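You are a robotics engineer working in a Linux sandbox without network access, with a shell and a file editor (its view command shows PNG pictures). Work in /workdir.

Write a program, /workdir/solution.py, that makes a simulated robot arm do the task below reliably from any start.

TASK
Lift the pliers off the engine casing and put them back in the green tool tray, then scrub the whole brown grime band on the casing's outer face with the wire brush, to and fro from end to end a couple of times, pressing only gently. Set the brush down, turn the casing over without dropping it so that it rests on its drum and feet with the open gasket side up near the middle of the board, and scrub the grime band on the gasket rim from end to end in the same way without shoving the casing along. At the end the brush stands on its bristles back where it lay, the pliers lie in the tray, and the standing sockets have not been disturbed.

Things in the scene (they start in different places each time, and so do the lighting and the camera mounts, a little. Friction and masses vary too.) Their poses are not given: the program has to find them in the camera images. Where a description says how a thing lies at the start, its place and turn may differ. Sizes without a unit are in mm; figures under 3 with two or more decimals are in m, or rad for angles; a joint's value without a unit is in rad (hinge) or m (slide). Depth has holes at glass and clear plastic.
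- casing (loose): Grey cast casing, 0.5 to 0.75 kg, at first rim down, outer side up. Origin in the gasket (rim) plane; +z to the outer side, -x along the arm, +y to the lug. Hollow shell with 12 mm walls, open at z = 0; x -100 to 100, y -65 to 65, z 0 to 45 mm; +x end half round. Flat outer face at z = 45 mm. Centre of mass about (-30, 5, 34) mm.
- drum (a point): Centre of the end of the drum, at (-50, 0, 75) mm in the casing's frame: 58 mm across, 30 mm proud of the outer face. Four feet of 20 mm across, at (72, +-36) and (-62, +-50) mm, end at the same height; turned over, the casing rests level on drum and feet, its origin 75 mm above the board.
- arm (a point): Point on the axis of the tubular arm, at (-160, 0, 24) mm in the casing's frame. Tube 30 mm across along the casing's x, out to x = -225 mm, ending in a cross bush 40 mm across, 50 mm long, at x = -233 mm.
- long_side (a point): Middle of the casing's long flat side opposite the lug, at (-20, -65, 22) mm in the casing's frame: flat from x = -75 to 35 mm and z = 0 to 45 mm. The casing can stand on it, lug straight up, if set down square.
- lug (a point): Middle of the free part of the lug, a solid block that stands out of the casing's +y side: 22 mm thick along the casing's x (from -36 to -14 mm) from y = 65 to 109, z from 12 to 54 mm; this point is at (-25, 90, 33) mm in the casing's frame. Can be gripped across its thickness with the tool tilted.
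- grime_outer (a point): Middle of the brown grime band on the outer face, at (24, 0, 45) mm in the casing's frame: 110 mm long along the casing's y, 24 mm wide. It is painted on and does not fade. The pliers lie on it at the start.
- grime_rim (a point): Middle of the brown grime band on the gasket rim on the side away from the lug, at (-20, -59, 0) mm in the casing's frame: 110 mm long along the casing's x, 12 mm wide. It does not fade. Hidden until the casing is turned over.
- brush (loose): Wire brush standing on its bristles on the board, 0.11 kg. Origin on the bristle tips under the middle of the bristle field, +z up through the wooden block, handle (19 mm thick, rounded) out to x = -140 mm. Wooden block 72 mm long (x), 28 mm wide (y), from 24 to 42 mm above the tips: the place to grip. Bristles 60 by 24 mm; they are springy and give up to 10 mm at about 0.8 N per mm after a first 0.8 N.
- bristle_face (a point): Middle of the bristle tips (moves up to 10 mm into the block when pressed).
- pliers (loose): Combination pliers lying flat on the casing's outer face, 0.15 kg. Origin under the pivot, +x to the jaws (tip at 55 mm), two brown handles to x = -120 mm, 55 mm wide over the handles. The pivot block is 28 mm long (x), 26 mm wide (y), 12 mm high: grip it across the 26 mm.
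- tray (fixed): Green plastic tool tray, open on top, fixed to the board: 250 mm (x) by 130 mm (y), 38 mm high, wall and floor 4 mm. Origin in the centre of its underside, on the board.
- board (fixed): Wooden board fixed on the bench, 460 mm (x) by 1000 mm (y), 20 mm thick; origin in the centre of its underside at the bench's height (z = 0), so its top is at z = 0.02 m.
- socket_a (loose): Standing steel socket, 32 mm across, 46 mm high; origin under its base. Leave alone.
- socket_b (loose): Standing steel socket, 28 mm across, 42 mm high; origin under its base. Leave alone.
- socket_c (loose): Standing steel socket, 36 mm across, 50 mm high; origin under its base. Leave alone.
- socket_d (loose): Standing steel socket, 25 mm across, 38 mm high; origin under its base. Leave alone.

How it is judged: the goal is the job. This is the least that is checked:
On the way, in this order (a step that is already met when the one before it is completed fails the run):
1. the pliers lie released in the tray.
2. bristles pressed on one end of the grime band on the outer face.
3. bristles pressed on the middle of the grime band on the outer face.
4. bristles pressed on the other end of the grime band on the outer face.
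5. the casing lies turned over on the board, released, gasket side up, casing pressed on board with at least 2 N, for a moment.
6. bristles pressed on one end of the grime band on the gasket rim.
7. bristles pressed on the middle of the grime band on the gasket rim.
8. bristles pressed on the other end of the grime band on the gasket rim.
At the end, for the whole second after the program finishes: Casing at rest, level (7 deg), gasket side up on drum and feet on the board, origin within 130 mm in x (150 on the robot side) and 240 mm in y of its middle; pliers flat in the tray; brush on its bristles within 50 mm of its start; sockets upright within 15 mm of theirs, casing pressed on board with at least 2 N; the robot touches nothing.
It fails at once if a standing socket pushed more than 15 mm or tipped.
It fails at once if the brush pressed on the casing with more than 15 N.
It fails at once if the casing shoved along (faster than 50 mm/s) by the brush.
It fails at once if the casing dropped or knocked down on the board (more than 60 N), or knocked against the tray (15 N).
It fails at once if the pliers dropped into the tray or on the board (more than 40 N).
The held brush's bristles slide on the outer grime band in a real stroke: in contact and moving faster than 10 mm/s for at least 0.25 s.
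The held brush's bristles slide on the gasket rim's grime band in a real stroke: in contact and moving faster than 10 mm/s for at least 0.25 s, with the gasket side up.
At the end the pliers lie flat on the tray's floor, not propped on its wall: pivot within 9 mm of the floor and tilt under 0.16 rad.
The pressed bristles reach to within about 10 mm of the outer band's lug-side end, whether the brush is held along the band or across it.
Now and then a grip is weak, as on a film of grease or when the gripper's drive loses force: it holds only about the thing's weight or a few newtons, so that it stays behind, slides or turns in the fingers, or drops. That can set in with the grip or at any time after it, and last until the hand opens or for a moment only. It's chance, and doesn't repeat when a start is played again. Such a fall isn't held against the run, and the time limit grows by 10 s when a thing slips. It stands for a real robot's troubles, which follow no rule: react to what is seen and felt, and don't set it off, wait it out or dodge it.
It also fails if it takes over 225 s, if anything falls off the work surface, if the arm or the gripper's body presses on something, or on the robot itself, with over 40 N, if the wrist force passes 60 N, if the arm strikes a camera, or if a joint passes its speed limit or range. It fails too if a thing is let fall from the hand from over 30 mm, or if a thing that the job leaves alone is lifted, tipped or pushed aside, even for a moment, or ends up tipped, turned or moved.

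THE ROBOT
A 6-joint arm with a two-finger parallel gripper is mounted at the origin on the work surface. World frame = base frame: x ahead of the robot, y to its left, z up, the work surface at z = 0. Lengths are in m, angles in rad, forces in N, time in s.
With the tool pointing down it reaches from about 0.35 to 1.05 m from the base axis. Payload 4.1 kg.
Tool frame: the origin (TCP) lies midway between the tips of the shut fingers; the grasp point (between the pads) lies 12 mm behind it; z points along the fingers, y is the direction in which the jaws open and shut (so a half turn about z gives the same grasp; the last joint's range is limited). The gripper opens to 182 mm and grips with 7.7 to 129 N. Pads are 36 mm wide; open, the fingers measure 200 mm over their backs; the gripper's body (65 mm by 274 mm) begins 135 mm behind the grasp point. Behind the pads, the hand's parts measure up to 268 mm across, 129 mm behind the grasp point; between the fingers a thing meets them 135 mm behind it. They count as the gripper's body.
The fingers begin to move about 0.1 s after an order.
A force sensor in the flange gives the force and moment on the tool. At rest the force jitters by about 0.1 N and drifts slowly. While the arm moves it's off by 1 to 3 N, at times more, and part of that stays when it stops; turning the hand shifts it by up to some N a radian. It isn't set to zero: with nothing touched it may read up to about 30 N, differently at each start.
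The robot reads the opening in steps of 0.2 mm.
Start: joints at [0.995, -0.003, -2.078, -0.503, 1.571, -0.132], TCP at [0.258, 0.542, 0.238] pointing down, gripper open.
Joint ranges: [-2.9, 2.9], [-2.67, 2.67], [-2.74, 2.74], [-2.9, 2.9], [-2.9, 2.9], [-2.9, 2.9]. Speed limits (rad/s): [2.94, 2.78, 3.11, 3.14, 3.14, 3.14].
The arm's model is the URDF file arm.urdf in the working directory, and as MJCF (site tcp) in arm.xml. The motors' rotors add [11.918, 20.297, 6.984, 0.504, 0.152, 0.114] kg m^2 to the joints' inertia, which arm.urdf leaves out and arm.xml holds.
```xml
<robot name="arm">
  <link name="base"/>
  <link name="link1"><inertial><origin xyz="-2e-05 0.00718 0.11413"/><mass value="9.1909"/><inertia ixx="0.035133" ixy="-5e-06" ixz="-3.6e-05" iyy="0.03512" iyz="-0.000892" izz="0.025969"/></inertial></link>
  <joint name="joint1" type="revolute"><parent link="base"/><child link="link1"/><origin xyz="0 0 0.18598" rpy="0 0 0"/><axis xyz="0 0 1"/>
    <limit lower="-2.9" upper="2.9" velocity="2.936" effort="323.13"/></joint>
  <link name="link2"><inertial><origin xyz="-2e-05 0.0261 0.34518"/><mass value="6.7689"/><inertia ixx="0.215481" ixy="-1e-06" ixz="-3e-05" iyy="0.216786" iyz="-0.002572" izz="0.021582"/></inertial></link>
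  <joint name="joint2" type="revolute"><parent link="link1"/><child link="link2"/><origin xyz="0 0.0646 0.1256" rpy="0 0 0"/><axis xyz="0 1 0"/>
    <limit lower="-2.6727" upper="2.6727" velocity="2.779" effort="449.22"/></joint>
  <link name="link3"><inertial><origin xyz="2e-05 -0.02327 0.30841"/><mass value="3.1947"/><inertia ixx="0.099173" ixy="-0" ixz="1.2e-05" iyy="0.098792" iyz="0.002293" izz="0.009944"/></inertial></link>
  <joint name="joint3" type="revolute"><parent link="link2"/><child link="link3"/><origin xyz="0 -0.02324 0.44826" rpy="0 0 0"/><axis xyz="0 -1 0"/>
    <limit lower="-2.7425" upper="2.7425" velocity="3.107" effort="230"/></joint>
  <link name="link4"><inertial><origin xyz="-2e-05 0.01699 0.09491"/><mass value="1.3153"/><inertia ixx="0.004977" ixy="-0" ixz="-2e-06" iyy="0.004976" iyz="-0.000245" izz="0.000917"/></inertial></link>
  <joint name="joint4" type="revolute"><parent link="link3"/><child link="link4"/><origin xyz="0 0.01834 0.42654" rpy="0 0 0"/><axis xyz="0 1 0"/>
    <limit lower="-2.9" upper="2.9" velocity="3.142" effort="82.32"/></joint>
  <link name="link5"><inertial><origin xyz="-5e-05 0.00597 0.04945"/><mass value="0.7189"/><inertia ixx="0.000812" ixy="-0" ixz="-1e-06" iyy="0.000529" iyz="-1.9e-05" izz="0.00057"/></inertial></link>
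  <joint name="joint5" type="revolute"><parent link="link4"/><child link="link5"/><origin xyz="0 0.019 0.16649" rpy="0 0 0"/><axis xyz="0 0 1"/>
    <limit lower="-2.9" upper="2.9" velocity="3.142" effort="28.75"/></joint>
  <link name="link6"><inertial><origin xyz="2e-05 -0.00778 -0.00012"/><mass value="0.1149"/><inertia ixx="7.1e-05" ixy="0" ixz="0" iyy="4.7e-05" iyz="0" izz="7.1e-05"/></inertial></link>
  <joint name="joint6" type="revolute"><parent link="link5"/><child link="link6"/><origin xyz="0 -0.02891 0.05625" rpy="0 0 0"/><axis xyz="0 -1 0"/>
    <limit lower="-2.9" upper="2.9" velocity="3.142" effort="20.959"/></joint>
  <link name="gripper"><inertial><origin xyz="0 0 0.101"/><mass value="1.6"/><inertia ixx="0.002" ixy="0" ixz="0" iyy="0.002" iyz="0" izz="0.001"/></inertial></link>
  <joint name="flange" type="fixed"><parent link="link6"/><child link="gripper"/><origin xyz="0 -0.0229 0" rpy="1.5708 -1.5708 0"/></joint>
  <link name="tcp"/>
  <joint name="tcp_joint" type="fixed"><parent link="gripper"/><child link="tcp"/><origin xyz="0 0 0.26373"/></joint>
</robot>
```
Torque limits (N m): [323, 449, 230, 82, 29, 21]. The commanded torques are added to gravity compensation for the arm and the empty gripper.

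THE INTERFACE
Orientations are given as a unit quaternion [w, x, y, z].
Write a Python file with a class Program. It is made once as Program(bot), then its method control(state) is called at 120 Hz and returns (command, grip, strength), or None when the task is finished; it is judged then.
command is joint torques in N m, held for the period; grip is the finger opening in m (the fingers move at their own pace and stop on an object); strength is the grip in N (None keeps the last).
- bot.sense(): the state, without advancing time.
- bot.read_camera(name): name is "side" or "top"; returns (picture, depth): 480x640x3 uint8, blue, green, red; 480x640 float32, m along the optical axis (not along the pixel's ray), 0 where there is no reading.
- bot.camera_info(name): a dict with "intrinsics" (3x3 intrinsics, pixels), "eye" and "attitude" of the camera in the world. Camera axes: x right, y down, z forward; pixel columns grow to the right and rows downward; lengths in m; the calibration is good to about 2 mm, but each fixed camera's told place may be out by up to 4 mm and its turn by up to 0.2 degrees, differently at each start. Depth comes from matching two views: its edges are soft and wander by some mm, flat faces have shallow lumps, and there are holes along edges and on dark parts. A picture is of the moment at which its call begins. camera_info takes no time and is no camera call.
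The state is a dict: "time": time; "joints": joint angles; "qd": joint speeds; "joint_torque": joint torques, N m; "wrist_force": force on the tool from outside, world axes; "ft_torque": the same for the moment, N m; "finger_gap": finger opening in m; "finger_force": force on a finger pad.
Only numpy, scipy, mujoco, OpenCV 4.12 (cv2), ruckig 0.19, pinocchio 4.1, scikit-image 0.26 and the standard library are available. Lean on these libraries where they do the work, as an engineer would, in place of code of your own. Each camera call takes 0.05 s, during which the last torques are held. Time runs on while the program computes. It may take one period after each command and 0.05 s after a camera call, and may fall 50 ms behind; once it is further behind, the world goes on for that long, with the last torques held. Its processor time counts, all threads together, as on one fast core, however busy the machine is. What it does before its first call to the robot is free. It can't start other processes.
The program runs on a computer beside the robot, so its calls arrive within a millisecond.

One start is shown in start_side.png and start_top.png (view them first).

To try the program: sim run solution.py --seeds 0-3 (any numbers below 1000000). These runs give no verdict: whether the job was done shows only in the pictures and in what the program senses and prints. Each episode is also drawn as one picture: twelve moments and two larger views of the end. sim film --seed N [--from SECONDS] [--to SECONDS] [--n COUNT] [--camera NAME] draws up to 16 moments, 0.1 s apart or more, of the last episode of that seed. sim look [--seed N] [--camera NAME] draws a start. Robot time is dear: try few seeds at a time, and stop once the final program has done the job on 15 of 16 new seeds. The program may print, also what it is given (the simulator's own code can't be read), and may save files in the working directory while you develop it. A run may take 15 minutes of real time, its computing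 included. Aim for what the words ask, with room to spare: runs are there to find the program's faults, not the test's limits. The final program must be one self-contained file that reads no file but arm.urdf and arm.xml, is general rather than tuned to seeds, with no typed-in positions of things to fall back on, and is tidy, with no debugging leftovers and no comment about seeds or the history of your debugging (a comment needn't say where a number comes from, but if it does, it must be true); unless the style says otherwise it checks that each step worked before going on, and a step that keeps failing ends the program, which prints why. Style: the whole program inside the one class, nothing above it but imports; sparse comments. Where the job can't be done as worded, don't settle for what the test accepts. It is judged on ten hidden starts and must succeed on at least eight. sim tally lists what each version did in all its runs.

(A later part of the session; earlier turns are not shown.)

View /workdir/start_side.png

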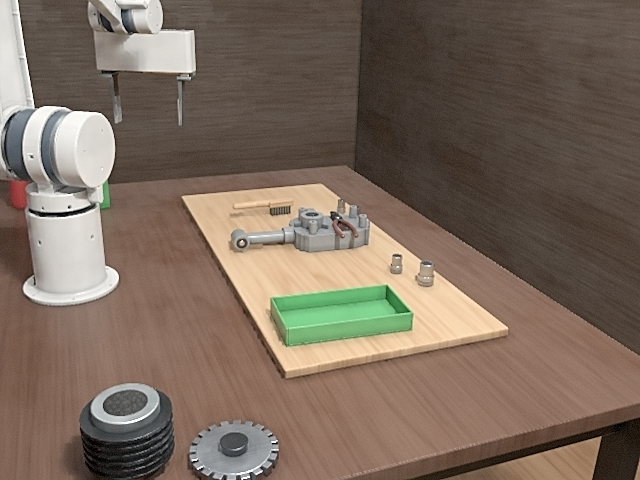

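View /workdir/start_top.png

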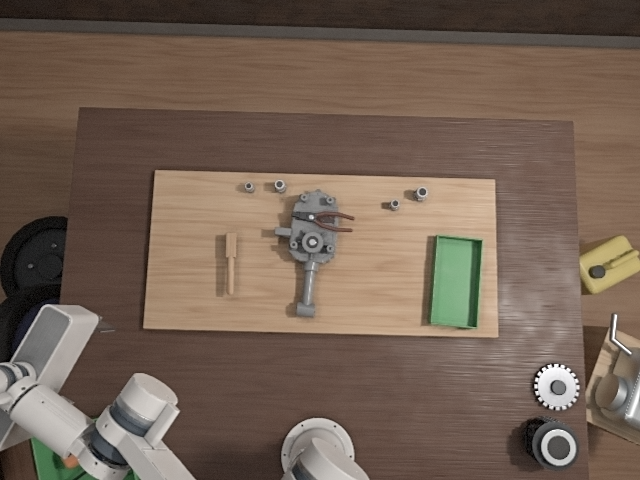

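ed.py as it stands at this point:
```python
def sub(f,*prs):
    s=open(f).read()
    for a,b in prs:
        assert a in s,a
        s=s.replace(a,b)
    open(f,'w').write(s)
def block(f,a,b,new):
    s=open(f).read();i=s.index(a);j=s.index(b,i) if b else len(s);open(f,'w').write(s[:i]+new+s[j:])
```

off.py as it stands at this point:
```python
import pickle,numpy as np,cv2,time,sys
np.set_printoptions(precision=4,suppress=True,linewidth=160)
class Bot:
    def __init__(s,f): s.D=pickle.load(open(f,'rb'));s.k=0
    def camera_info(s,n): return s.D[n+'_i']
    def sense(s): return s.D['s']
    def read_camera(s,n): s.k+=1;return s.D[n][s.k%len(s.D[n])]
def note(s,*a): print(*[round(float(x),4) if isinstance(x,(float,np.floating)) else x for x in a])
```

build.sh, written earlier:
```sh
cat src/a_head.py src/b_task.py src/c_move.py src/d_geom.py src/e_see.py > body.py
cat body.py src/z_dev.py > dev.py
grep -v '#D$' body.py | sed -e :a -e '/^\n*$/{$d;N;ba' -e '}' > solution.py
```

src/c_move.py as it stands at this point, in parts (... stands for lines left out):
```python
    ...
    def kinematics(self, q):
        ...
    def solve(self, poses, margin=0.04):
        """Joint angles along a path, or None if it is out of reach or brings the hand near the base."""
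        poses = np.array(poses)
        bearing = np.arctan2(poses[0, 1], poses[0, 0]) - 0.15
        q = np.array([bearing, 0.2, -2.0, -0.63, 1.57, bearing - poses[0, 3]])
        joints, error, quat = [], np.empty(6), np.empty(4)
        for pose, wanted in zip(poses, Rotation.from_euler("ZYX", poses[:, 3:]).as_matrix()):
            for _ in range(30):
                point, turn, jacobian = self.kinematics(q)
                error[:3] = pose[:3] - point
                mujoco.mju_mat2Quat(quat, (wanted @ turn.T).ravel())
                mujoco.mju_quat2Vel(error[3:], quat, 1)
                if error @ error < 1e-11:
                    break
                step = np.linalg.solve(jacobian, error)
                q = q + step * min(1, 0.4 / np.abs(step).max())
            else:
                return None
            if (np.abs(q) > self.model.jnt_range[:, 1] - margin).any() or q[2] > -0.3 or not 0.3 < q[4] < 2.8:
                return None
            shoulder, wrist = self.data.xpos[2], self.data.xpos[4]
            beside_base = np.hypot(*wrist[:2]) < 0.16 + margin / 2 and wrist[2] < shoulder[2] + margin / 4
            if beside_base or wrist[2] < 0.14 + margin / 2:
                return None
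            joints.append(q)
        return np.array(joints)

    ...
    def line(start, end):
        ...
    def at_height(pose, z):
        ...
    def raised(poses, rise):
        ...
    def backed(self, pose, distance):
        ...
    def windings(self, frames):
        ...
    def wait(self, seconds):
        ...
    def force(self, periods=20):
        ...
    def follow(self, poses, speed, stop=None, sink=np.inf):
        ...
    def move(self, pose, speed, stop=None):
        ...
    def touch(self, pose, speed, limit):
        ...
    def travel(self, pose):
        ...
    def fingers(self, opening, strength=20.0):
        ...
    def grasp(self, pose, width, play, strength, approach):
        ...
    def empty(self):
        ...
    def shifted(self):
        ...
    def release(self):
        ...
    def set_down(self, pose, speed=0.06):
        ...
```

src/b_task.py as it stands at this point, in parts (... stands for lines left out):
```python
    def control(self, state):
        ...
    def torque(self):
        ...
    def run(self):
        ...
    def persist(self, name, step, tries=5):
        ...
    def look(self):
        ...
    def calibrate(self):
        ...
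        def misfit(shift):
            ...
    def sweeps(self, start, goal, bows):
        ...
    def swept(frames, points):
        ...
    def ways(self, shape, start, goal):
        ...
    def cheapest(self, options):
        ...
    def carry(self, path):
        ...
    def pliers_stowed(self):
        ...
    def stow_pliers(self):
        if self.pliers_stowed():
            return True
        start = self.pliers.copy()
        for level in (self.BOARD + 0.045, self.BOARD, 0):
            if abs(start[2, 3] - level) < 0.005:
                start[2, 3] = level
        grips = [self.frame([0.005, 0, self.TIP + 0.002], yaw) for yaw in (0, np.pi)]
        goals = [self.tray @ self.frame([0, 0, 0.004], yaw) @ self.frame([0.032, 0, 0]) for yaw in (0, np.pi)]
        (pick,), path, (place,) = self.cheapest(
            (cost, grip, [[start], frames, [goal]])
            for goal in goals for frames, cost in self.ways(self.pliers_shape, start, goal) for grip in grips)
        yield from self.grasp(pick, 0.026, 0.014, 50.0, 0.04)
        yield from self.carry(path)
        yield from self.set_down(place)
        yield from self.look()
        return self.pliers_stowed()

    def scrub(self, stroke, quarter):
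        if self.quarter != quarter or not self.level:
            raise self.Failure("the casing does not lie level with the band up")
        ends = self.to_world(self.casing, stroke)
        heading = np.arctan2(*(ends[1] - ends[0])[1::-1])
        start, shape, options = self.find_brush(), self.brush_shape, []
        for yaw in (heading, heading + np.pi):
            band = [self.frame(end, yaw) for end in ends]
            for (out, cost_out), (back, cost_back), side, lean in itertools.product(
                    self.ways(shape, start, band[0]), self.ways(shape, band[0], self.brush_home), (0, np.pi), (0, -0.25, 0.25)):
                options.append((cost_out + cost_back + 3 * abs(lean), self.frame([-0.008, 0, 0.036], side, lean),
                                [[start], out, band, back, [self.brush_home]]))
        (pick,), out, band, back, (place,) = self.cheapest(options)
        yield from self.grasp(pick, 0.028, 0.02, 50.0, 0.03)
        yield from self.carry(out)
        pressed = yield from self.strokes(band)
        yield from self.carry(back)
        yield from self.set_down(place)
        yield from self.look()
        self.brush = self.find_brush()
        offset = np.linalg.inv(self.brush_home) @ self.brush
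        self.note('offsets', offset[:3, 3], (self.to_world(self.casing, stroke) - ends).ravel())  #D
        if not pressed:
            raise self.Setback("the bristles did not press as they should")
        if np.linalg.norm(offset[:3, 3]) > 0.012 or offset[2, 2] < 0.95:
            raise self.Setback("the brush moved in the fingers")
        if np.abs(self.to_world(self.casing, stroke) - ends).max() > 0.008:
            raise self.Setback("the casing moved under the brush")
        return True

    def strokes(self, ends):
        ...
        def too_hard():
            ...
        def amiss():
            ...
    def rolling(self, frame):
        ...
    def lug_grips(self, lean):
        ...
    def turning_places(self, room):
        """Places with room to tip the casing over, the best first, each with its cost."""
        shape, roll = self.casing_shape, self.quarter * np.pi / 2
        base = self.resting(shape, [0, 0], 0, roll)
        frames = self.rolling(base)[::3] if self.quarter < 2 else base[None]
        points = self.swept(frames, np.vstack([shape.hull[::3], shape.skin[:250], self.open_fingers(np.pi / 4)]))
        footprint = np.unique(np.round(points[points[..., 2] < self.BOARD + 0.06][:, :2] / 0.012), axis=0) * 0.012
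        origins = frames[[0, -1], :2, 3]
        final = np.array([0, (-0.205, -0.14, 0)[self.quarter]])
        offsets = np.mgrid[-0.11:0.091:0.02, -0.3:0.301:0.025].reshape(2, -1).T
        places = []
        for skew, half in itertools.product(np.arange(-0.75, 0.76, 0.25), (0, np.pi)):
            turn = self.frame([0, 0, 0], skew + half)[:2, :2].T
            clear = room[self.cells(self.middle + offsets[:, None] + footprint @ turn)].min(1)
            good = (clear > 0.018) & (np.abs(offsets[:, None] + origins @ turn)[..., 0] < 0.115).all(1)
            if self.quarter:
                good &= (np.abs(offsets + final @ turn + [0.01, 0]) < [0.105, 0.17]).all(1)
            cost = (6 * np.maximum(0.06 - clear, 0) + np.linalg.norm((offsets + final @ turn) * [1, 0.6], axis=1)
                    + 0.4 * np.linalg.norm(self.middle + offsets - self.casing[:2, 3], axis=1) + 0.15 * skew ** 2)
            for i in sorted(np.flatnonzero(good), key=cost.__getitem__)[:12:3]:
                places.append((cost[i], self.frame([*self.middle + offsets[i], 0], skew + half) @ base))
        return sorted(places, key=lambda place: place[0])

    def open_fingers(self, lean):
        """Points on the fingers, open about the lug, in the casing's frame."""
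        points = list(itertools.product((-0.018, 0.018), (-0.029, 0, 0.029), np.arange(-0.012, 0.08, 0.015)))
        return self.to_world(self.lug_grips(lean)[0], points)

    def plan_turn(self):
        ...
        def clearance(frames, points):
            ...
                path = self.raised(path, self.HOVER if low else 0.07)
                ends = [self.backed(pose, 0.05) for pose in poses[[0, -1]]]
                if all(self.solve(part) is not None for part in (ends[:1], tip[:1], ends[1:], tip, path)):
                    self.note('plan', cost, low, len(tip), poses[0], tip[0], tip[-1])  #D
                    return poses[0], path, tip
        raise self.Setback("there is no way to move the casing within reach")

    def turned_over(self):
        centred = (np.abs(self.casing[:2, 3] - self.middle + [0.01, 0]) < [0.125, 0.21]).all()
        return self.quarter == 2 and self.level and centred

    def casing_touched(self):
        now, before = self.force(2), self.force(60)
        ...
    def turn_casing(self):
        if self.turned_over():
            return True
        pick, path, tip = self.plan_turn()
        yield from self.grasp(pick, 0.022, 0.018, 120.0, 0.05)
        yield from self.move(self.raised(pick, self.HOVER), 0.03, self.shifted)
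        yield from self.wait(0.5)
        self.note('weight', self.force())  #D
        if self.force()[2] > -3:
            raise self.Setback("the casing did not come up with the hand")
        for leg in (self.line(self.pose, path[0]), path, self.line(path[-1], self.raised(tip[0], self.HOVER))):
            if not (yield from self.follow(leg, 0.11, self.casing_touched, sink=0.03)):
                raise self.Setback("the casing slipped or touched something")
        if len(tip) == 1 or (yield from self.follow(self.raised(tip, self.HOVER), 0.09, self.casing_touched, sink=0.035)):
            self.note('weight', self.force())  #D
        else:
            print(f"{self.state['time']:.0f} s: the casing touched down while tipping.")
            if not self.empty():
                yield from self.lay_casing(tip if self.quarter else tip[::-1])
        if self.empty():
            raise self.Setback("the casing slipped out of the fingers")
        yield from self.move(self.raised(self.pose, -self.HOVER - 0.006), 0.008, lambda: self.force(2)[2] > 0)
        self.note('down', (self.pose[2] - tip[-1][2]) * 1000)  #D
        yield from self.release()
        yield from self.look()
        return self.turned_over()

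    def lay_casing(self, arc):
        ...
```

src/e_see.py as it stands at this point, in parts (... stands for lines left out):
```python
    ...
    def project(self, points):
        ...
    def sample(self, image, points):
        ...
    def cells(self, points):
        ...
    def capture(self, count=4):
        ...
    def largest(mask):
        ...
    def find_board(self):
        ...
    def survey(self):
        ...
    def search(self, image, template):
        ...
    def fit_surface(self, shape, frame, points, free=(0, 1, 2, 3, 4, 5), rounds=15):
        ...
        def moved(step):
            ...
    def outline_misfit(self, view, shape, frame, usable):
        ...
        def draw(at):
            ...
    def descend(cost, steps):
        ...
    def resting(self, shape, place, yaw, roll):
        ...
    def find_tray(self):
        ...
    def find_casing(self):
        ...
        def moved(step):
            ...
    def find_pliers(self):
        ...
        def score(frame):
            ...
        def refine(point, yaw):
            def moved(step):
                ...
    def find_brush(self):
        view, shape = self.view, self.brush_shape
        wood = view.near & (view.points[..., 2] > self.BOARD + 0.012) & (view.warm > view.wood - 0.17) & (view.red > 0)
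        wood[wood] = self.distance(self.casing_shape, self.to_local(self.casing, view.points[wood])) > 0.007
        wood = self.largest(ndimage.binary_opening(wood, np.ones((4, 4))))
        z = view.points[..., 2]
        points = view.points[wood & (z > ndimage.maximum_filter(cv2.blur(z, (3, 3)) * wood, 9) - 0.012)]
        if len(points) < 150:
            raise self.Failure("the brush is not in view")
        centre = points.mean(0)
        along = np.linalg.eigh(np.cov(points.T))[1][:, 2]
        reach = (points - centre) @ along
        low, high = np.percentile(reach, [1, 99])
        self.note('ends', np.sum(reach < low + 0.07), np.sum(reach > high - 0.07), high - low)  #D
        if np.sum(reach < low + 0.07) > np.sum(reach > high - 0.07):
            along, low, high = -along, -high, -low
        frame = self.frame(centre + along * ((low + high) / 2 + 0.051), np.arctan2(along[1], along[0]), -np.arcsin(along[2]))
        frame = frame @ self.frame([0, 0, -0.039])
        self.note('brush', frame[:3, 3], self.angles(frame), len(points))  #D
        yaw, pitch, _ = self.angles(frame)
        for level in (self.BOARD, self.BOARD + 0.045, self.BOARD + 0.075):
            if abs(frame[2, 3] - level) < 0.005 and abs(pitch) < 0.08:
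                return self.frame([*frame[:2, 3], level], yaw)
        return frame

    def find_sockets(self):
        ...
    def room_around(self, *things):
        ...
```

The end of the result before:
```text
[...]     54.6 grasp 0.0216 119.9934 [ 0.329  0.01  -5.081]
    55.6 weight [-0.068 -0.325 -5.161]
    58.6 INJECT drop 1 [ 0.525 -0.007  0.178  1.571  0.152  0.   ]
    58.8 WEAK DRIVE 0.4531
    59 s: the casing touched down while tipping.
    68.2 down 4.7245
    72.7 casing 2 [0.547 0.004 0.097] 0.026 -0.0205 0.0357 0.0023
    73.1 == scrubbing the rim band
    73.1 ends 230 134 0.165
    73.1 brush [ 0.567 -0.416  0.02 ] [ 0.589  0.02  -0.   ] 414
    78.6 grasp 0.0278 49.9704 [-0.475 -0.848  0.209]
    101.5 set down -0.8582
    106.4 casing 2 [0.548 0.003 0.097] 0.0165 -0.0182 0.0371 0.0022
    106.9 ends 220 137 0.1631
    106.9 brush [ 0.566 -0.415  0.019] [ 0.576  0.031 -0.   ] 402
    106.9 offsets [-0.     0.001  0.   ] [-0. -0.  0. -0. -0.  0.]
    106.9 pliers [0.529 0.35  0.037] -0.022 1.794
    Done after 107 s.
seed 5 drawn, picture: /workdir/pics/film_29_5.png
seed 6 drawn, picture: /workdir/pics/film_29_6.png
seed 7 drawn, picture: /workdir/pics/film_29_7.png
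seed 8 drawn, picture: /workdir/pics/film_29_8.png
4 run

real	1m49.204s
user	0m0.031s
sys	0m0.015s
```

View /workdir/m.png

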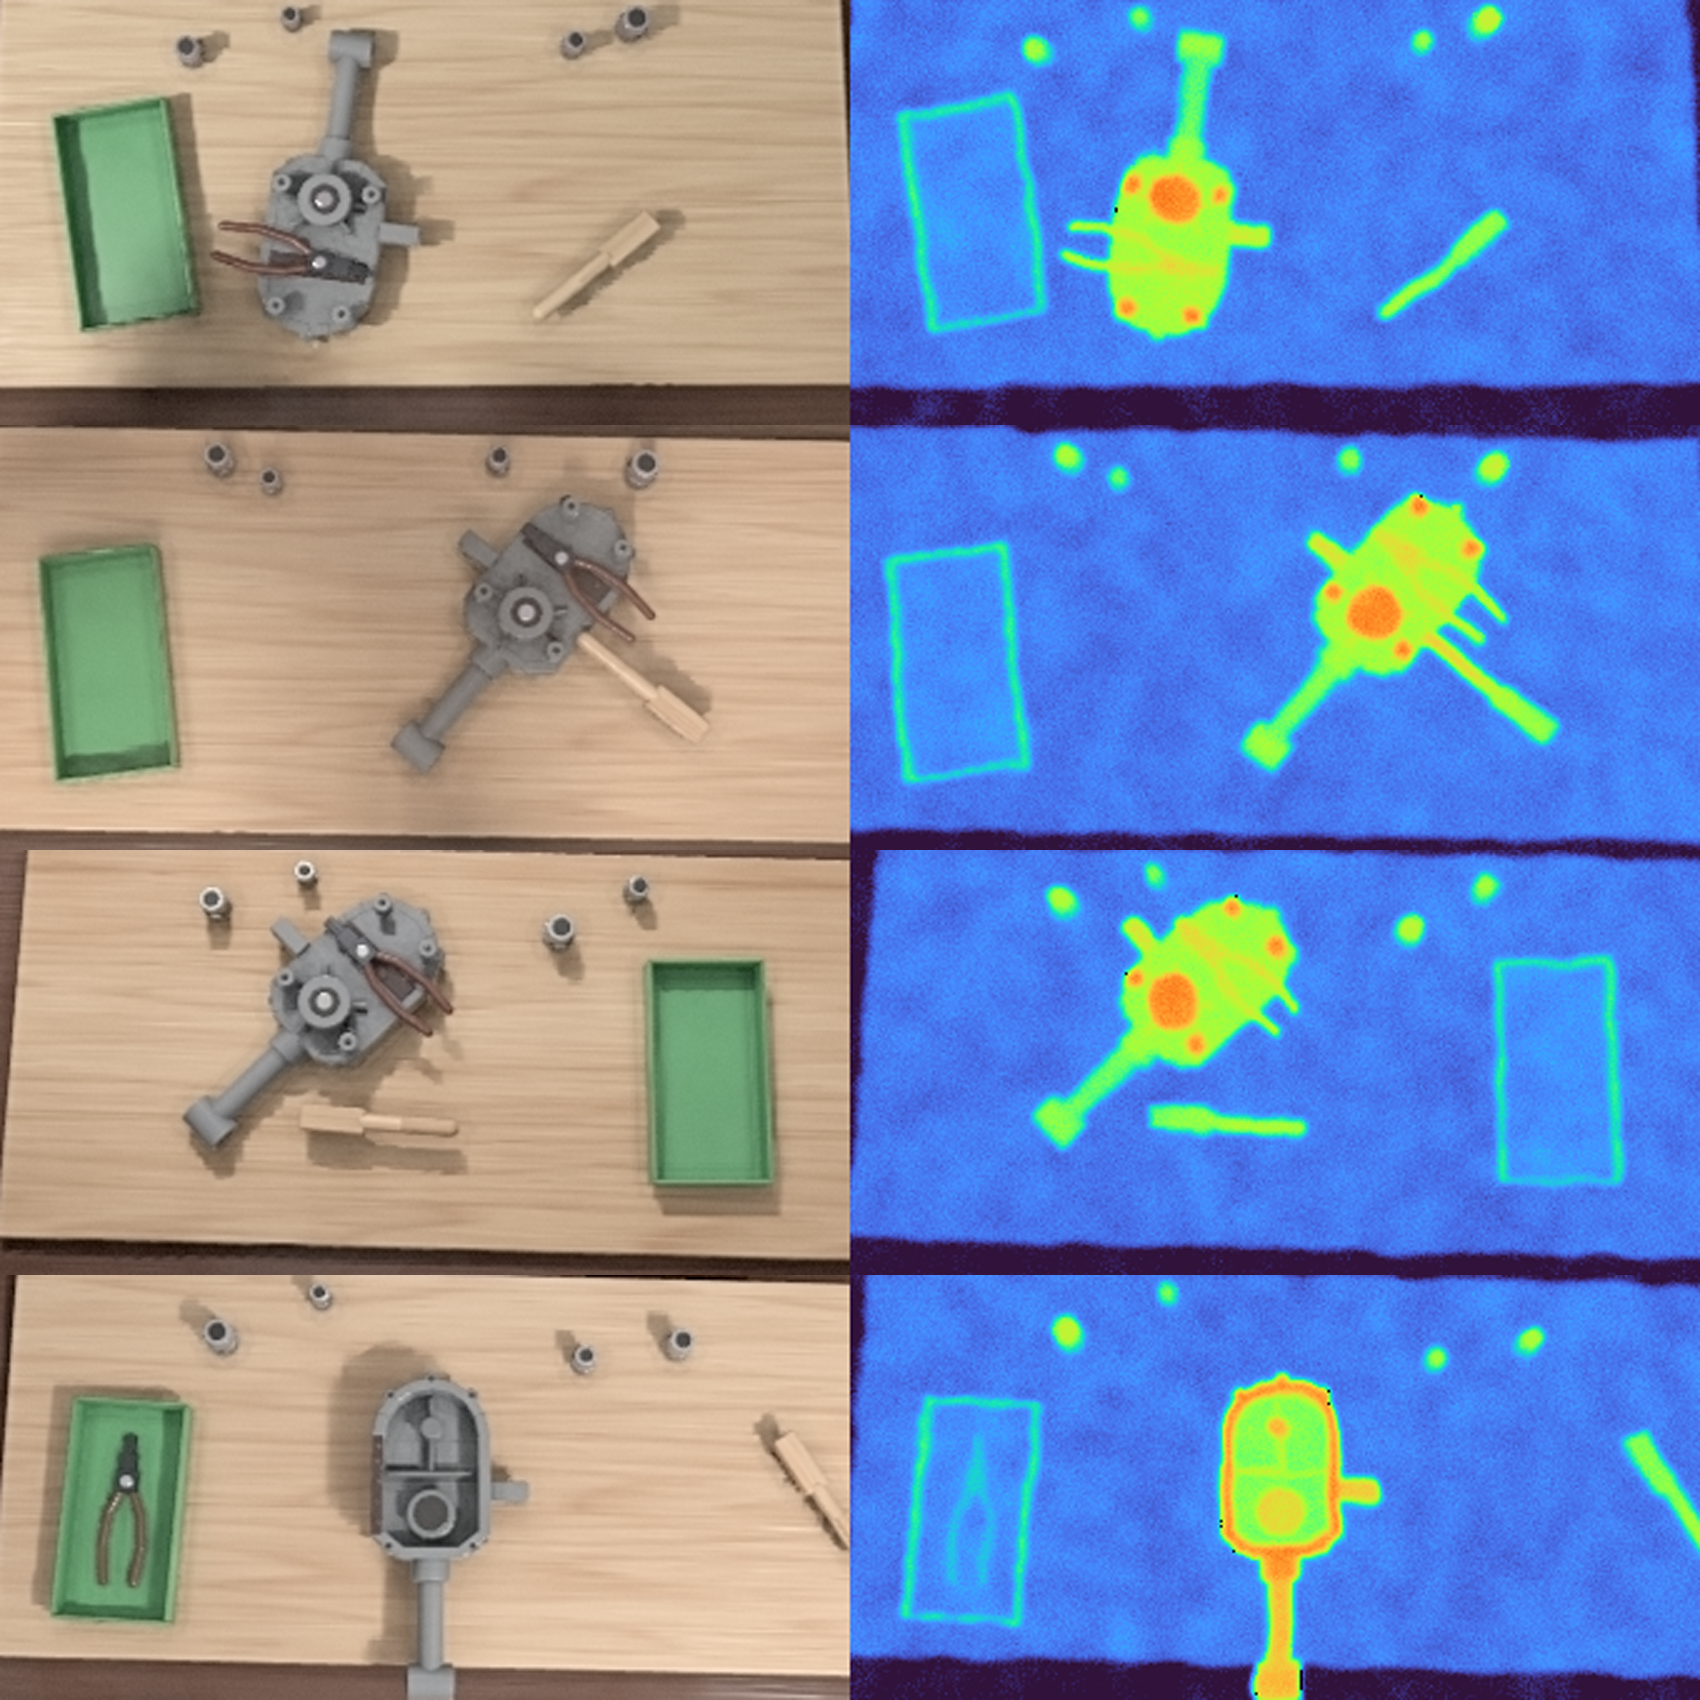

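```bash
cd /workdir; python - <<'E'
from ed import *
sub('src/c_move.py',("margin).any() or q[2] > -0.3 or not 0.3 < q[4] < 2.8:\n                return None\n","margin).any():\n                return None\n            if q[2] > -0.3 or abs(q[3]) > 2.25 - 2 * margin or not 0.3 < q[4] < 2.8:\n                return None\n"))
sub('src/b_task.py',("0.028, 0.02, 50.0","0.028, 0.016, 50.0"))
sub('src/e_see.py',("        yaw, pitch, _ = self.angles(frame)\n","        yaw, pitch, _ = self.angles(frame)\n        floor = self.BOARD if (np.abs(frame[:2, 3] - self.middle) < [0.23, 0.5]).all() else 0\n        if frame[2, 3] < floor - 0.009:\n            raise self.Failure(\"the brush has fallen on its side and cannot be gripped across its block\")\n"),("for level in (self.BOARD, self.BOARD + 0.045","for level in (floor, self.BOARD + 0.045"))
E
sh build.sh; cat > t4.py <<'E'
from off import *
exec(open('body.py').read());Program.note=lambda s,*a:s.notes.append(a)
p=Program(Bot('data/s0.pkl'));p.notes=[];p.find_board();p.forces.append(np.array([0,0,-6.]))
Q=[]
def follow(poses,*a,**k):
    j=p.solve(poses,.015)
    if j is None: raise p.Setback(f'move {poses[0]} {poses[-1]}')
    assert abs(j[0]-p.q).max()<.08,(j[0],p.q)
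    Q.append(j);p.q=j[-1];p.pose=np.array(poses[-1]);return True;yield
p.follow=follow;run=lambda g:[0 for _ in g];q0,p0=p.q.copy(),p.pose.copy()
def grasp(pose,w,pl,st,ap): yield from p.travel(p.backed(pose,ap));yield from p.move(pose,1)
p.grasp=grasp;p.empty=lambda:False
def look(): yield from p.travel(p.park)
p.look=look;p.find_brush=lambda:p.brush;p.find_pliers=lambda:p.pliers
from scipy.spatial import cKDTree
a,b=map(int,sys.argv[1:3]);st=dict(high=0,regrip=0,fail=0);tm=0;fin=[]
for seed in range(a,b):
    r=np.random.default_rng(seed);U=r.uniform
    while 1:
        sd=r.choice([-1,1]);p.tray=p.frame([U(.48,.66),sd*U(.23,.42),.02],U(-.3,.3));p.brush=p.brush_home=p.frame([U(.36,.6),-sd*U(.2,.45),.02],U(-3.14,3.14))
        p.casing=p.frame([U(.43,.69),U(-.15,.15),.02],U(-3.14,3.14));p.sockets=np.c_[U(.62,.77,4),U(.08,.3,4)*[1,1,-1,-1]]
        S=[p.to_world(f,s.skin[:1500])[:,:2] for f,s in((p.casing,p.casing_shape),(p.tray,p.tray_shape),(p.brush,p.brush_shape))]
        if abs(S[0][:,0]-.56).max()<.23 and all(cKDTree(x).query(y)[0].min()>.02 for x,y in itertools.combinations(S,2)) and cKDTree(np.vstack(S)).query(p.sockets)[0].min()>.035:break
    p.pliers=p.casing@p.frame([.021,U(0,.015),.045],1.57+U(-.1,.1));p.quarter=0;p.level=True;p.q,p.pose=q0,p0;p.notes=[];c0=np.r_[p.casing[:2,3],p.angles(p.casing)[0]]
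    try:
        step='pl';run(p.stow_pliers());step='outer';t=time.process_time();run(p.scrub(p.OUTER_STROKE,0));tm=max(tm,time.process_time()-t);step='turn';n=0
        while not p.turned_over():
            t=time.process_time();pick,path,tip=p.plan_turn();tm=max(tm,time.process_time()-t);n+=1
            if not p.notes[-1][2]: st['high']+=1;print(seed,'high',p.quarter,c0)
            run(grasp(pick,0,0,0,.05));run(p.move(path[0],1));run(follow(path));run(p.move(tip[0],1));run(follow(tip));run(p.move(p.backed(p.pose,.045),1));run(look())
            F=lambda x:p.frame(x[:3],*x[3:]);p.casing=F(tip[-1])@np.linalg.inv(F(pick))@p.casing;p.quarter+=len(tip)>1
            if n>4: raise p.Setback('loop')
        st['regrip']+=n-2;fin.append(p.casing[:2,3]-p.middle);step='rim';run(p.scrub(p.RIM_STROKE,2))
    except p.Setback as e: st['fail']+=1;print(seed,step,p.quarter,e,c0,p.brush[:2,3])
Q=np.vstack(Q);print(st,tm,Q.min(0),Q.max(0),np.min(fin,0),np.max(fin,0))
E
for i in 0 1 2 3; do OMP_NUM_THREADS=1 python t4.py ${i}00 $((i+1))00 > t4_$i.txt 2>&1 & done; wait; cat t4_?.txt
```

```text
98 turn 0 loop [0.5159 0.0661 0.9628] [0.5511 0.2761]
{'high': 0, 'regrip': 22, 'fail': 1} 0.35338003999999756 [-1.2547 -0.496  -2.7031 -2.0591  0.6565 -2.85  ] [ 0.9945  1.0046 -0.6918  0.6859  2.3562  2.8542] [-0.1046 -0.1521] [0.0554 0.115 ]
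104 turn 0 there is no way to move the casing within reach [0.6824 0.0497 0.2995] [0.5595 0.2514]
107 high 0 [ 0.5029 -0.1109  2.0441]
120 turn 0 there is no way to move the casing within reach [ 0.5215 -0.1114 -2.084 ] [0.4531 0.2354]
133 turn 0 loop [ 0.5181 -0.0327  0.9385] [0.5225 0.2858]
161 pl 0 no grip is within reach [ 0.4303 -0.0421  2.4224] [ 0.53   -0.3545]
180 turn 0 there is no way to move the casing within reach [ 0.5081  0.1133 -1.8707] [0.4505 0.3541]
196 high 0 [ 0.5257 -0.1206  2.915 ]
198 high 0 [ 0.4688 -0.0863  1.4815]
{'high': 3, 'regrip': 31, 'fail': 5} 0.4425247800000065 [-1.06   -0.4764 -2.7063 -1.8598  0.7224 -2.8566] [ 0.9945  1.0966 -0.5012  0.747   2.4118  2.8555] [-0.11  -0.115] [0.0446 0.1479]
204 turn 0 loop [0.5008 0.1413 1.655 ] [ 0.3625 -0.2504]
235 turn 0 loop [0.5233 0.0359 1.7052] [ 0.5747 -0.2878]
258 turn 0 loop [ 0.4456 -0.0729  2.2637] [ 0.5477 -0.3391]
266 turn 0 there is no way to move the casing within reach [ 0.648  -0.0157 -0.3592] [0.4404 0.2852]
267 turn 0 loop [0.4718 0.097  1.4162] [ 0.5544 -0.2588]
276 high 0 [ 0.4398 -0.0393 -2.4226]
291 turn 0 loop [0.4507 0.0306 1.5516] [0.4913 0.2143]
{'high': 1, 'regrip': 33, 'fail': 6} 0.8745286199999924 [-1.2691 -0.5098 -2.7019 -2.0625  0.6    -2.8441] [ 0.9945  0.989  -0.7217  0.6791  2.4428  2.8542] [-0.11   -0.1476] [0.01   0.1524]
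323 turn 0 there is no way to move the casing within reach [ 0.6622  0.043  -0.7509] [0.4633 0.4159]
{'high': 0, 'regrip': 31, 'fail': 1} 0.3473873899999944 [-1.1334 -0.4817 -2.7044 -2.0755  0.6248 -2.8477] [ 0.9945  1.0026 -0.6926  0.7106  2.3562  2.8555] [-0.11 -0.14] [0.0846 0.115 ]
```

```bash
cd /workdir; python - <<'E'
from ed import *
f='src/b_task.py'
sub(f,("        grips = [self.frame([0.005, 0, self.TIP + 0.002], yaw) for yaw in (0, np.pi)]\n",
"        grips = [(self.frame([0.005, 0, self.TIP + 0.002 + 0.015 * abs(lean)], side, lean), 5 * abs(lean))\n                 for side in (0, np.pi) for lean in (0, -0.12, 0.12)]\n"),
("(cost, grip, [[start], frames, [goal]])","(cost + extra, grip, [[start], frames, [goal]])"),("goal) for grip in grips)","goal) for grip, extra in grips)"),
("""            for i in sorted(np.flatnonzero(good), key=cost.__getitem__)[:12:3]:
                places.append((cost[i], self.frame([*self.middle + offsets[i], 0], skew + half) @ base))
        return sorted(places, key=lambda place: place[0])
""","""            ranked = ((cost[i], self.frame([*self.middle + offsets[i], 0], skew + half) @ base)
                      for i in sorted(np.flatnonzero(good), key=cost.__getitem__)[:24:3])
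            places += itertools.islice((option for option in ranked if self.can_tip(option[1])), 4)
        return places

    def can_tip(self, place):
        return self.quarter == 2 or any(
            self.solve(poses, margin=0.08) is not None
            for grip in self.lug_grips(np.pi / 4) for poses in self.windings(self.rolling(place)[::6] @ grip))
"""),("Places with room to tip the casing over, the best first, each with its cost.","Places with room to tip the casing over, as (cost, frame)."),
("self.open_fingers(np.pi / 4)]))","self.open_fingers(self.lug_grips(np.pi / 4)[0], 0.022)]))"),
("        points = self.swept(frames, np.vstack([shape.hull[::3], shape.skin[:250], self.open_fingers(self.lug_grips(np.pi / 4)[0], 0.022)]))","        fingers = self.open_fingers(self.lug_grips(np.pi / 4)[0], self.LUG_WIDTH)\n        points = self.swept(frames, np.vstack([shape.hull[::3], shape.skin[:250], fingers]))"),
("        pick, path, tip = self.plan_turn()\n        yield from self.grasp(pick, 0.022,","        pick, width, path, tip = self.plan_turn()\n        yield from self.grasp(pick, width,"))
block(f,"    def open_fingers(","    def turned_over",'''    def open_fingers(self, grip, width):
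        across = width / 2 + 0.018
        return self.to_world(grip, list(itertools.product((-0.018, 0.018), (-across, across), np.arange(-0.012, 0.08, 0.015))))

    def plan_turn(self):
        """Plans one grip: carry the casing to a free place, just off the board if nothing is in the
        way, and tip it a quarter turn. Where the slanted grip on the lug that this needs is blocked or
        out of reach, an upright grip only carries it there. Returns the pose and width of the grasp,
        the carry and the tipping."""
        room = self.room_around((self.tray_shape, self.tray), (self.brush_shape, self.brush))
        body = np.vstack([self.casing_shape.hull[::3], self.casing_shape.skin[:250]])

        def clearance(frames, points):
            points = self.swept(frames, points)
            return np.where(points[..., 2] < self.BOARD + 0.06, room[self.cells(points)], 1).min()

        holds = [(grip, self.LUG_WIDTH, False, 0.8) for grip in self.lug_grips(0.1 * (1 - self.quarter))]
        if self.quarter < 2:
            holds += [(grip, self.LUG_WIDTH, True, cost)
                      for lean, cost in ((np.pi / 4, 0), (0.6, 0.1)) for grip in self.lug_grips(lean)]
        if self.quarter == 0:
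            holds += [(self.frame([-0.05, 0, 0.07], side * np.pi / 2), 0.058, False, 0.5) for side in (1, -1)]
        holds = [(grip, width, tips, cost) for grip, width, tips, cost in holds
                 if clearance(self.casing[None], self.open_fingers(grip, width)) > 0.01
                 and any(self.solve([self.backed(pose, 0.05), pose]) is not None
                         for (pose,) in self.windings([self.casing @ grip]))]
        needed = min(0.018, max(0.006, clearance(self.casing[None], body) - 0.004))
        options = []
        for place_cost, place in self.turning_places(room):
            tipping = self.rolling(place)
            for frames, way_cost in self.sweeps(self.casing, place, [(0, 0), (-0.05, 0), (-0.1, 0), (0, 0.06), (0, -0.06)]):
                if not self.level:
                    frames[1:, 2, 3] += np.maximum(self.BOARD - self.swept(frames[1:], body)[..., 2].min(1), 0)
                clear = clearance(frames, body)
                lift, risk = (self.HOVER, 6 * max(0.04 - clear, 0)) if clear >= needed else (0.07, 1)
                options += [(place_cost + way_cost + risk + cost, frames, tipping if tips else tipping[:1], grip, width, lift)
                            for grip, width, tips, cost in holds]
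        for _, frames, tipping, grip, width, lift in sorted(options, key=lambda option: option[0]):
            for poses in self.windings(np.vstack([frames, tipping]) @ grip):
                path, tip = np.split(poses, [len(frames)])
                path = self.raised(path, lift)
                ends = [self.backed(pose, 0.05) for pose in poses[[0, -1]]]
                if all(self.solve(part) is not None for part in (ends[:1], tip[:1], ends[1:], tip, path)):
                    self.note('plan', width, lift < .02, len(tip), poses[0], tip[0], tip[-1])  #D
                    return poses[0], width, path, tip
        raise self.Setback("there is no way to move the casing within reach")

''')
sub('src/a_head.py',("    OUTER_STROKE","    LUG_WIDTH = 0.022\n    OUTER_STROKE"))
sub('t4.py',("pick,path,tip=","pick,_,path,tip="))
E
sh build.sh; for i in 0 1 2 3; do OMP_NUM_THREADS=1 python t4.py ${i}00 $((i+1))00 > t4_$i.txt 2>&1 & done; wait; cat t4_?.txt
cat > faults.py <<'E'
FAULTS={'19521':[(6,9,'drop',1.5)]}
E
rm data/v_*; sim run dev.py --seeds 3,11,16,22 > o.txt; grep -v -E "outline|ends|==| casing [0-9]|pliers \[|press [34]" o.txt
```

```text
70 high 1 [ 0.4866  0.0925 -2.0423]
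{'high': 1, 'regrip': 22, 'fail': 0} 0.3796989200000098 [-1.0601 -0.5268 -2.7031 -2.0591  0.6931 -2.85  ] [ 0.9945  1.0046 -0.6918  0.6859  2.3562  2.8542] [-0.11   -0.1521] [0.0554 0.115 ]
107 high 0 [ 0.5029 -0.1109  2.0441]
196 high 0 [ 0.5257 -0.1206  2.915 ]
{'high': 2, 'regrip': 36, 'fail': 0} 0.4263236799999959 [-1.06   -0.5268 -2.7063 -1.8598  0.7224 -2.8566] [ 0.9945  1.0966 -0.5012  0.747   2.4118  2.8555] [-0.11  -0.115] [0.03   0.1106]
261 high 0 [ 0.5077 -0.0148  1.815 ]
276 high 0 [ 0.4398 -0.0393 -2.4226]
{'high': 2, 'regrip': 39, 'fail': 0} 0.7536532000000022 [-1.2691 -0.5362 -2.7019 -1.7107  0.6428 -2.8441] [ 0.9945  0.989  -0.7217  0.6791  2.3562  2.8542] [-0.11   -0.1476] [0.01   0.1524]
315 high 0 [ 0.5375  0.1464 -2.3309]
{'high': 1, 'regrip': 32, 'fail': 0} 0.40188761999999656 [-1.1334 -0.5362 -2.7044 -2.0755  0.7363 -2.8477] [ 0.9945  1.0026 -0.6926  0.6937  2.3562  2.8555] [-0.1046 -0.14  ] [0.0846 0.115 ]
seed 3: ran (155.64 s, 4.37 s of it while the program computed)
  peaks (forces smoothed over 0.04 s; joint_speed as a share of its limit): {'wrist_N': 6.79, 'joint_speed': 0.56}
  printed:
    key 19521
    5.1 calib [-1.28   1.307] [ 0.559 -0.   ] 4.9549 [ 2.193 -0.524  0.422  3.649 -1.607  0.134]
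    5.1 brush [ 0.475 -0.393  0.021] [-0.651  0.003  0.   ] 396
    5.1 sockets [64, 144, 42, 85, 1, 1, 1, 1, 1, 2, 2, 1, 2, 1, 1, 1, 2, 1, 1, 1, 1, 1, 1, 1, 1, 1, 1, 1, 2] [ 0.757  0.216  0.74   0.137  0.754 -0.29   0.704 -0.207]
    10.5 grasp 0.0257 49.6363 [ 0.106 -0.416  1.559]
    15.7 set down 0.1418
    19.9 brush [ 0.476 -0.393  0.021] [-0.646 -0.003  0.   ] 399
    25.5 grasp 0.0278 49.9765 [-0.034  0.353 -0.005]
    49.4 set down -0.5582
    54.7 brush [ 0.476 -0.394  0.02 ] [-0.654  0.011  0.   ] 399
    54.7 offsets [ 0.001 -0.001  0.   ] [ 0. -0. -0.  0. -0. -0.]
    54.7 plan 0.058 True 1 [ 0.488  0.015  0.09  -2.165  0.     0.   ] [ 0.557 -0.063  0.09  -1.821  0.     0.   ] [ 0.557 -0.063  0.09  -1.821  0.     0.   ]
    60.3 grasp 0.0568 120.0006 [0.253 0.78  1.948]
    61.3 weight [ 0.608  0.563 -5.725]
    62.6 weight [-0.041  0.791 -5.21 ]
    63.8 down 0.0279
    68.4 plan 0.022 True 13 [ 0.51  -0.145  0.053 -1.82   0.785  0.   ] [ 0.51  -0.146  0.053 -1.821  0.785  0.   ] [ 0.557  0.039  0.177 -1.821 -0.785  0.   ]
    74.3 grasp 0.0216 119.9783 [0.187 0.97  4.222]
    75.3 weight [ 0.582  0.476 -5.357]
    79.4 weight [ 0.48   0.786 -5.723]
    80.5 down 0.7612
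    85.0 plan 0.022 True 13 [ 0.557  0.038  0.177 -1.814  0.785  0.   ] [ 0.574 -0.092  0.177 -1.571  0.785  0.   ] [ 0.574  0.107  0.062 -1.571 -0.785  0.   ]
    90.6 grasp 0.0216 119.9933 [0.987 1.133 0.324]
    91.6 weight [ 0.092  0.735 -5.83 ]
    98.1 weight [ 0.696  0.543 -5.237]
    99.2 down 0.7612
    104.1 brush [ 0.476 -0.393  0.021] [-0.651  0.006  0.   ] 412
    109.4 grasp 0.0278 49.971 [0.404 0.534 0.632]
    118.5 INJECT drop 1.5 [ 0.539 -0.043  0.128 -0.002  0.     0.   ]
    118.7 WEAK DRIVE 0.0
    120 s, scrubbing the rim band: it slipped out of the fingers.
    124.6 brush [ 0.55  -0.043  0.096] [ 0.01   0.013 -0.   ] 355
    128.6 grasp 0.0278 49.9822 [0.78  0.248 0.331]
    148.7 set down -0.7582
    154.1 brush [ 0.477 -0.394  0.021] [-0.651  0.004  0.   ] 406
    154.1 offsets [0.001 0.    0.   ] [ 0.001 -0.002 -0.     0.001 -0.005 -0.   ]
    Done after 154 s.
seed 11: ran (134.33 s, 4.05 s of it while the program computed)
  peaks (forces smoothed over 0.04 s; joint_speed as a share of its limit): {'wrist_N': 7.23, 'joint_speed': 0.55}
  printed:
    key 96481
    5.3 calib [3.026 2.514] [ 0.56  -0.001] 3.5704 [ -2.142  -0.844   5.802  -8.574   8.274 -12.143]
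    5.3 brush [0.572 0.287 0.021] [-1.223  0.021  0.   ] 396
    5.3 sockets [103, 84, 64, 45, 1, 1, 1, 1, 3, 1, 1, 2, 1, 3, 1, 1, 1, 1, 1, 2, 2] [ 0.739 -0.244  0.738 -0.165  0.719  0.162  0.683  0.219]
    10.5 grasp 0.0259 45.1988 [-0.226 -0.377  1.589]
    16.3 set down 0.0418
    21.5 brush [0.571 0.287 0.021] [-1.224  0.022  0.   ] 388
    26.3 grasp 0.0278 49.9984 [-0.069  0.409  0.944]
    49.8 set down -0.8582
    54.3 brush [0.57  0.287 0.02 ] [-1.231  0.025  0.   ] 389
    54.3 offsets [-0.001 -0.002  0.   ] [ 0. -0.  0.  0. -0.  0.]
    54.3 plan 0.058 True 1 [0.557 0.125 0.09  1.045 0.    0.   ] [0.481 0.087 0.09  1.821 0.    0.   ] [0.481 0.087 0.09  1.821 0.    0.   ]
    59.5 grasp 0.0568 120.0009 [-0.47  -1.037  1.348]
    60.5 weight [-0.463 -0.363 -6.571]
    62.3 weight [ 0.199 -0.268 -5.869]
    63.5 down -0.0388
    67.9 plan 0.022 True 13 [0.482 0.183 0.053 1.822 0.785 0.   ] [0.483 0.182 0.053 1.821 0.785 0.   ] [ 0.53  -0.002  0.177  1.821 -0.785  0.   ]
    73.1 grasp 0.0216 119.9888 [-0.066 -0.009  2.997]
    74.1 weight [-0.044 -0.382 -6.   ]
    78.2 weight [-0.109 -1.19  -6.703]
    79.3 down 0.2946
    83.8 plan 0.022 True 13 [ 0.528 -0.002  0.177  1.822  0.785  0.   ] [0.514 0.086 0.177 1.821 0.785 0.   ] [ 0.563 -0.107  0.062  1.821 -0.785 -0.   ]
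    89.3 grasp 0.0216 119.993 [-0.41  -0.213 -4.158]
    90.3 weight [-0.178 -0.519 -6.028]
    96.4 weight [ 0.109 -0.883 -6.164]
    97.4 down 1.0279
    102.4 brush [0.569 0.287 0.022] [-1.228  0.012  0.   ] 378
    107.0 grasp 0.0278 49.9939 [-0.231  0.598  0.763]
    128.3 set down -0.4582
    132.8 brush [0.571 0.284 0.021] [-1.234  0.016 -0.   ] 375
    132.8 offsets [ 0.002 -0.002  0.   ] [-0.  0. -0. -0.  0. -0.]
    Done after 133 s.
seed 16: ran (134.2 s, 4.16 s of it while the program computed)
  peaks (forces smoothed over 0.04 s; joint_speed as a share of its limit): {'wrist_N': 8.6, 'joint_speed': 0.55}
  printed:
    key 53227
    5.4 calib [0.326 4.994] [ 0.562 -0.002] 5.636 [-3.684 -2.769 -2.027  5.785  3.261  9.687]
    5.4 brush [0.535 0.303 0.019] [-1.081  0.041  0.   ] 423
    5.4 sockets [42, 67, 134, 83, 2, 1, 1, 4, 1, 2, 1, 1, 1, 5, 7, 1, 1, 2, 1, 7, 6, 2, 4, 1, 2, 1, 3] [ 0.752 -0.303  0.721  0.25   0.702 -0.178  0.705  0.138]
    10.6 grasp 0.0256 49.9459 [-0.528  0.245  0.19 ]
    16.4 set down 0.0418
    21.8 brush [0.534 0.304 0.02 ] [-1.083  0.035  0.   ] 412
    26.5 grasp 0.0278 49.9826 [0.226 0.966 0.06 ]
    48.4 set down -0.4582
    52.8 brush [0.533 0.303 0.019] [-1.104  0.033  0.   ] 420
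    52.8 offsets [-0.    -0.001  0.   ] [-0. -0.  0. -0. -0.  0.]
    52.8 plan 0.058 True 1 [0.562 0.006 0.09  0.183 0.    0.   ] [ 0.463  0.086  0.09  -1.321  0.     0.   ] [ 0.463  0.086  0.09  -1.321  0.     0.   ]
    58.2 grasp 0.0568 120.0001 [-0.486  0.113 -0.903]
    59.2 weight [-0.546  0.227 -6.09 ]
    62.4 weight [ 0.147  0.886 -6.025]
    63.5 down -0.0388
    67.8 plan 0.022 True 13 [ 0.463  0.181  0.053  1.825  0.785 -0.   ] [0.465 0.181 0.053 1.821 0.785 0.   ] [ 0.512 -0.003  0.177  1.821 -0.785  0.   ]
    73.1 grasp 0.0216 119.9373 [ 0.48  -0.627  2.121]
    74.0 weight [-0.016 -0.686 -5.43 ]
    78.2 weight [-0.082 -0.475 -7.076]
    79.2 down 0.7612
    83.8 plan 0.022 True 13 [ 0.51  -0.004  0.177  1.823  0.785  0.   ] [0.496 0.06  0.177 1.821 0.785 0.   ] [ 0.545 -0.133  0.062  1.821 -0.785 -0.   ]
    89.2 grasp 0.0216 119.9969 [ 0.196 -0.684 -5.048]
    90.2 weight [ 0.183 -0.921 -5.81 ]
    96.1 weight [-0.137 -0.37  -6.429]
    97.2 down 0.6279
    102.2 brush [0.535 0.302 0.02 ] [-1.086  0.034  0.   ] 413
    106.7 grasp 0.0278 49.969 [-0.147  0.623 -0.059]
    128.2 set down 0.0418
    132.7 brush [0.533 0.305 0.02 ] [-1.094  0.038 -0.   ] 411
    132.7 offsets [-0.003 -0.001  0.   ] [0. 0. 0. 0. 0. 0.]
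    Done after 133 s.
seed 22: ran (135.12 s, 4.13 s of it while the program computed)
  peaks (forces smoothed over 0.04 s; joint_speed as a share of its limit): {'wrist_N': 11.4, 'joint_speed': 0.55}
  printed:
    key 16041
    5.0 calib [ 1.993 -0.644] [0.56  0.001] 5.1951 [ -0.48    1.287  -2.158  -3.237 -11.346 -18.243]
    5.0 brush [0.567 0.442 0.02 ] [1.781 0.028 0.   ] 402
    5.0 sockets [62, 126, 5, 43, 2, 1, 3, 1, 2, 1, 1, 3, 3, 2, 85, 1, 3, 4, 1, 1] [ 0.745 -0.246  0.729  0.139  0.738 -0.177  0.701  0.205]
    10.1 grasp 0.0257 49.8226 [-1.038  1.184 -0.265]
    16.0 set down 0.0418
    21.4 brush [0.568 0.441 0.021] [1.768 0.021 0.   ] 408
    26.5 grasp 0.0278 49.9895 [-0.223  2.314  0.148]
    50.6 set down -0.8582
    55.2 brush [0.565 0.442 0.021] [1.811 0.021 0.   ] 410
    55.2 offsets [0.    0.003 0.   ] [-0.  0.  0. -0. -0.  0.]
    55.2 plan 0.058 True 1 [ 0.612 -0.098  0.09  -0.431  0.     0.   ] [ 0.461  0.163  0.09  -1.321  0.     0.   ] [ 0.461  0.163  0.09  -1.321  0.     0.   ]
    60.9 grasp 0.0568 120.0008 [-1.661  0.693  0.378]
    61.9 weight [-0.994  1.386 -7.903]
    65.0 weight [-0.112  2.056 -7.77 ]
    66.2 down -0.0388
    70.6 plan 0.022 True 13 [0.462 0.259 0.053 1.82  0.785 0.   ] [0.463 0.259 0.053 1.821 0.785 0.   ] [ 0.51   0.075  0.177  1.821 -0.785  0.   ]
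    75.7 grasp 0.0216 119.9657 [1.274 0.421 1.093]
    76.2 WEAK DRIVE 44.5094
    76.7 weight [ 0.895 -0.688 -3.319]
    81 s: the casing touched down while tipping.
    80.8 down 9.5918
    85.1 plan 0.022 True 13 [0.505 0.091 0.177 1.822 0.785 0.   ] [0.513 0.088 0.177 1.821 0.785 0.   ] [ 0.563 -0.105  0.062  1.821 -0.785 -0.   ]
    90.4 grasp 0.0216 119.9925 [ 1.21   0.042 -2.69 ]
    91.4 weight [ 0.496 -0.541 -6.805]
    96.8 weight [ 0.966 -1.025 -8.443]
    97.9 down -0.1721
    102.9 brush [0.566 0.442 0.02 ] [1.797 0.025 0.   ] 411
    107.1 grasp 0.0278 49.9992 [ 0.868 -1.398  0.479]
    129.4 set down -0.2582
    133.6 brush [0.565 0.442 0.02 ] [1.801 0.032 0.   ] 399
    133.6 offsets [0.    0.002 0.   ] [ 0. -0.  0. -0. -0.  0.]
    Done after 134 s.
seed 3 drawn, picture: /workdir/pics/film_33_3.png
seed 11 drawn, picture: /workdir/pics/film_33_11.png
seed 16 drawn, picture: /workdir/pics/film_33_16.png
seed 22 drawn, picture: /workdir/pics/film_33_22.png
4 run
```

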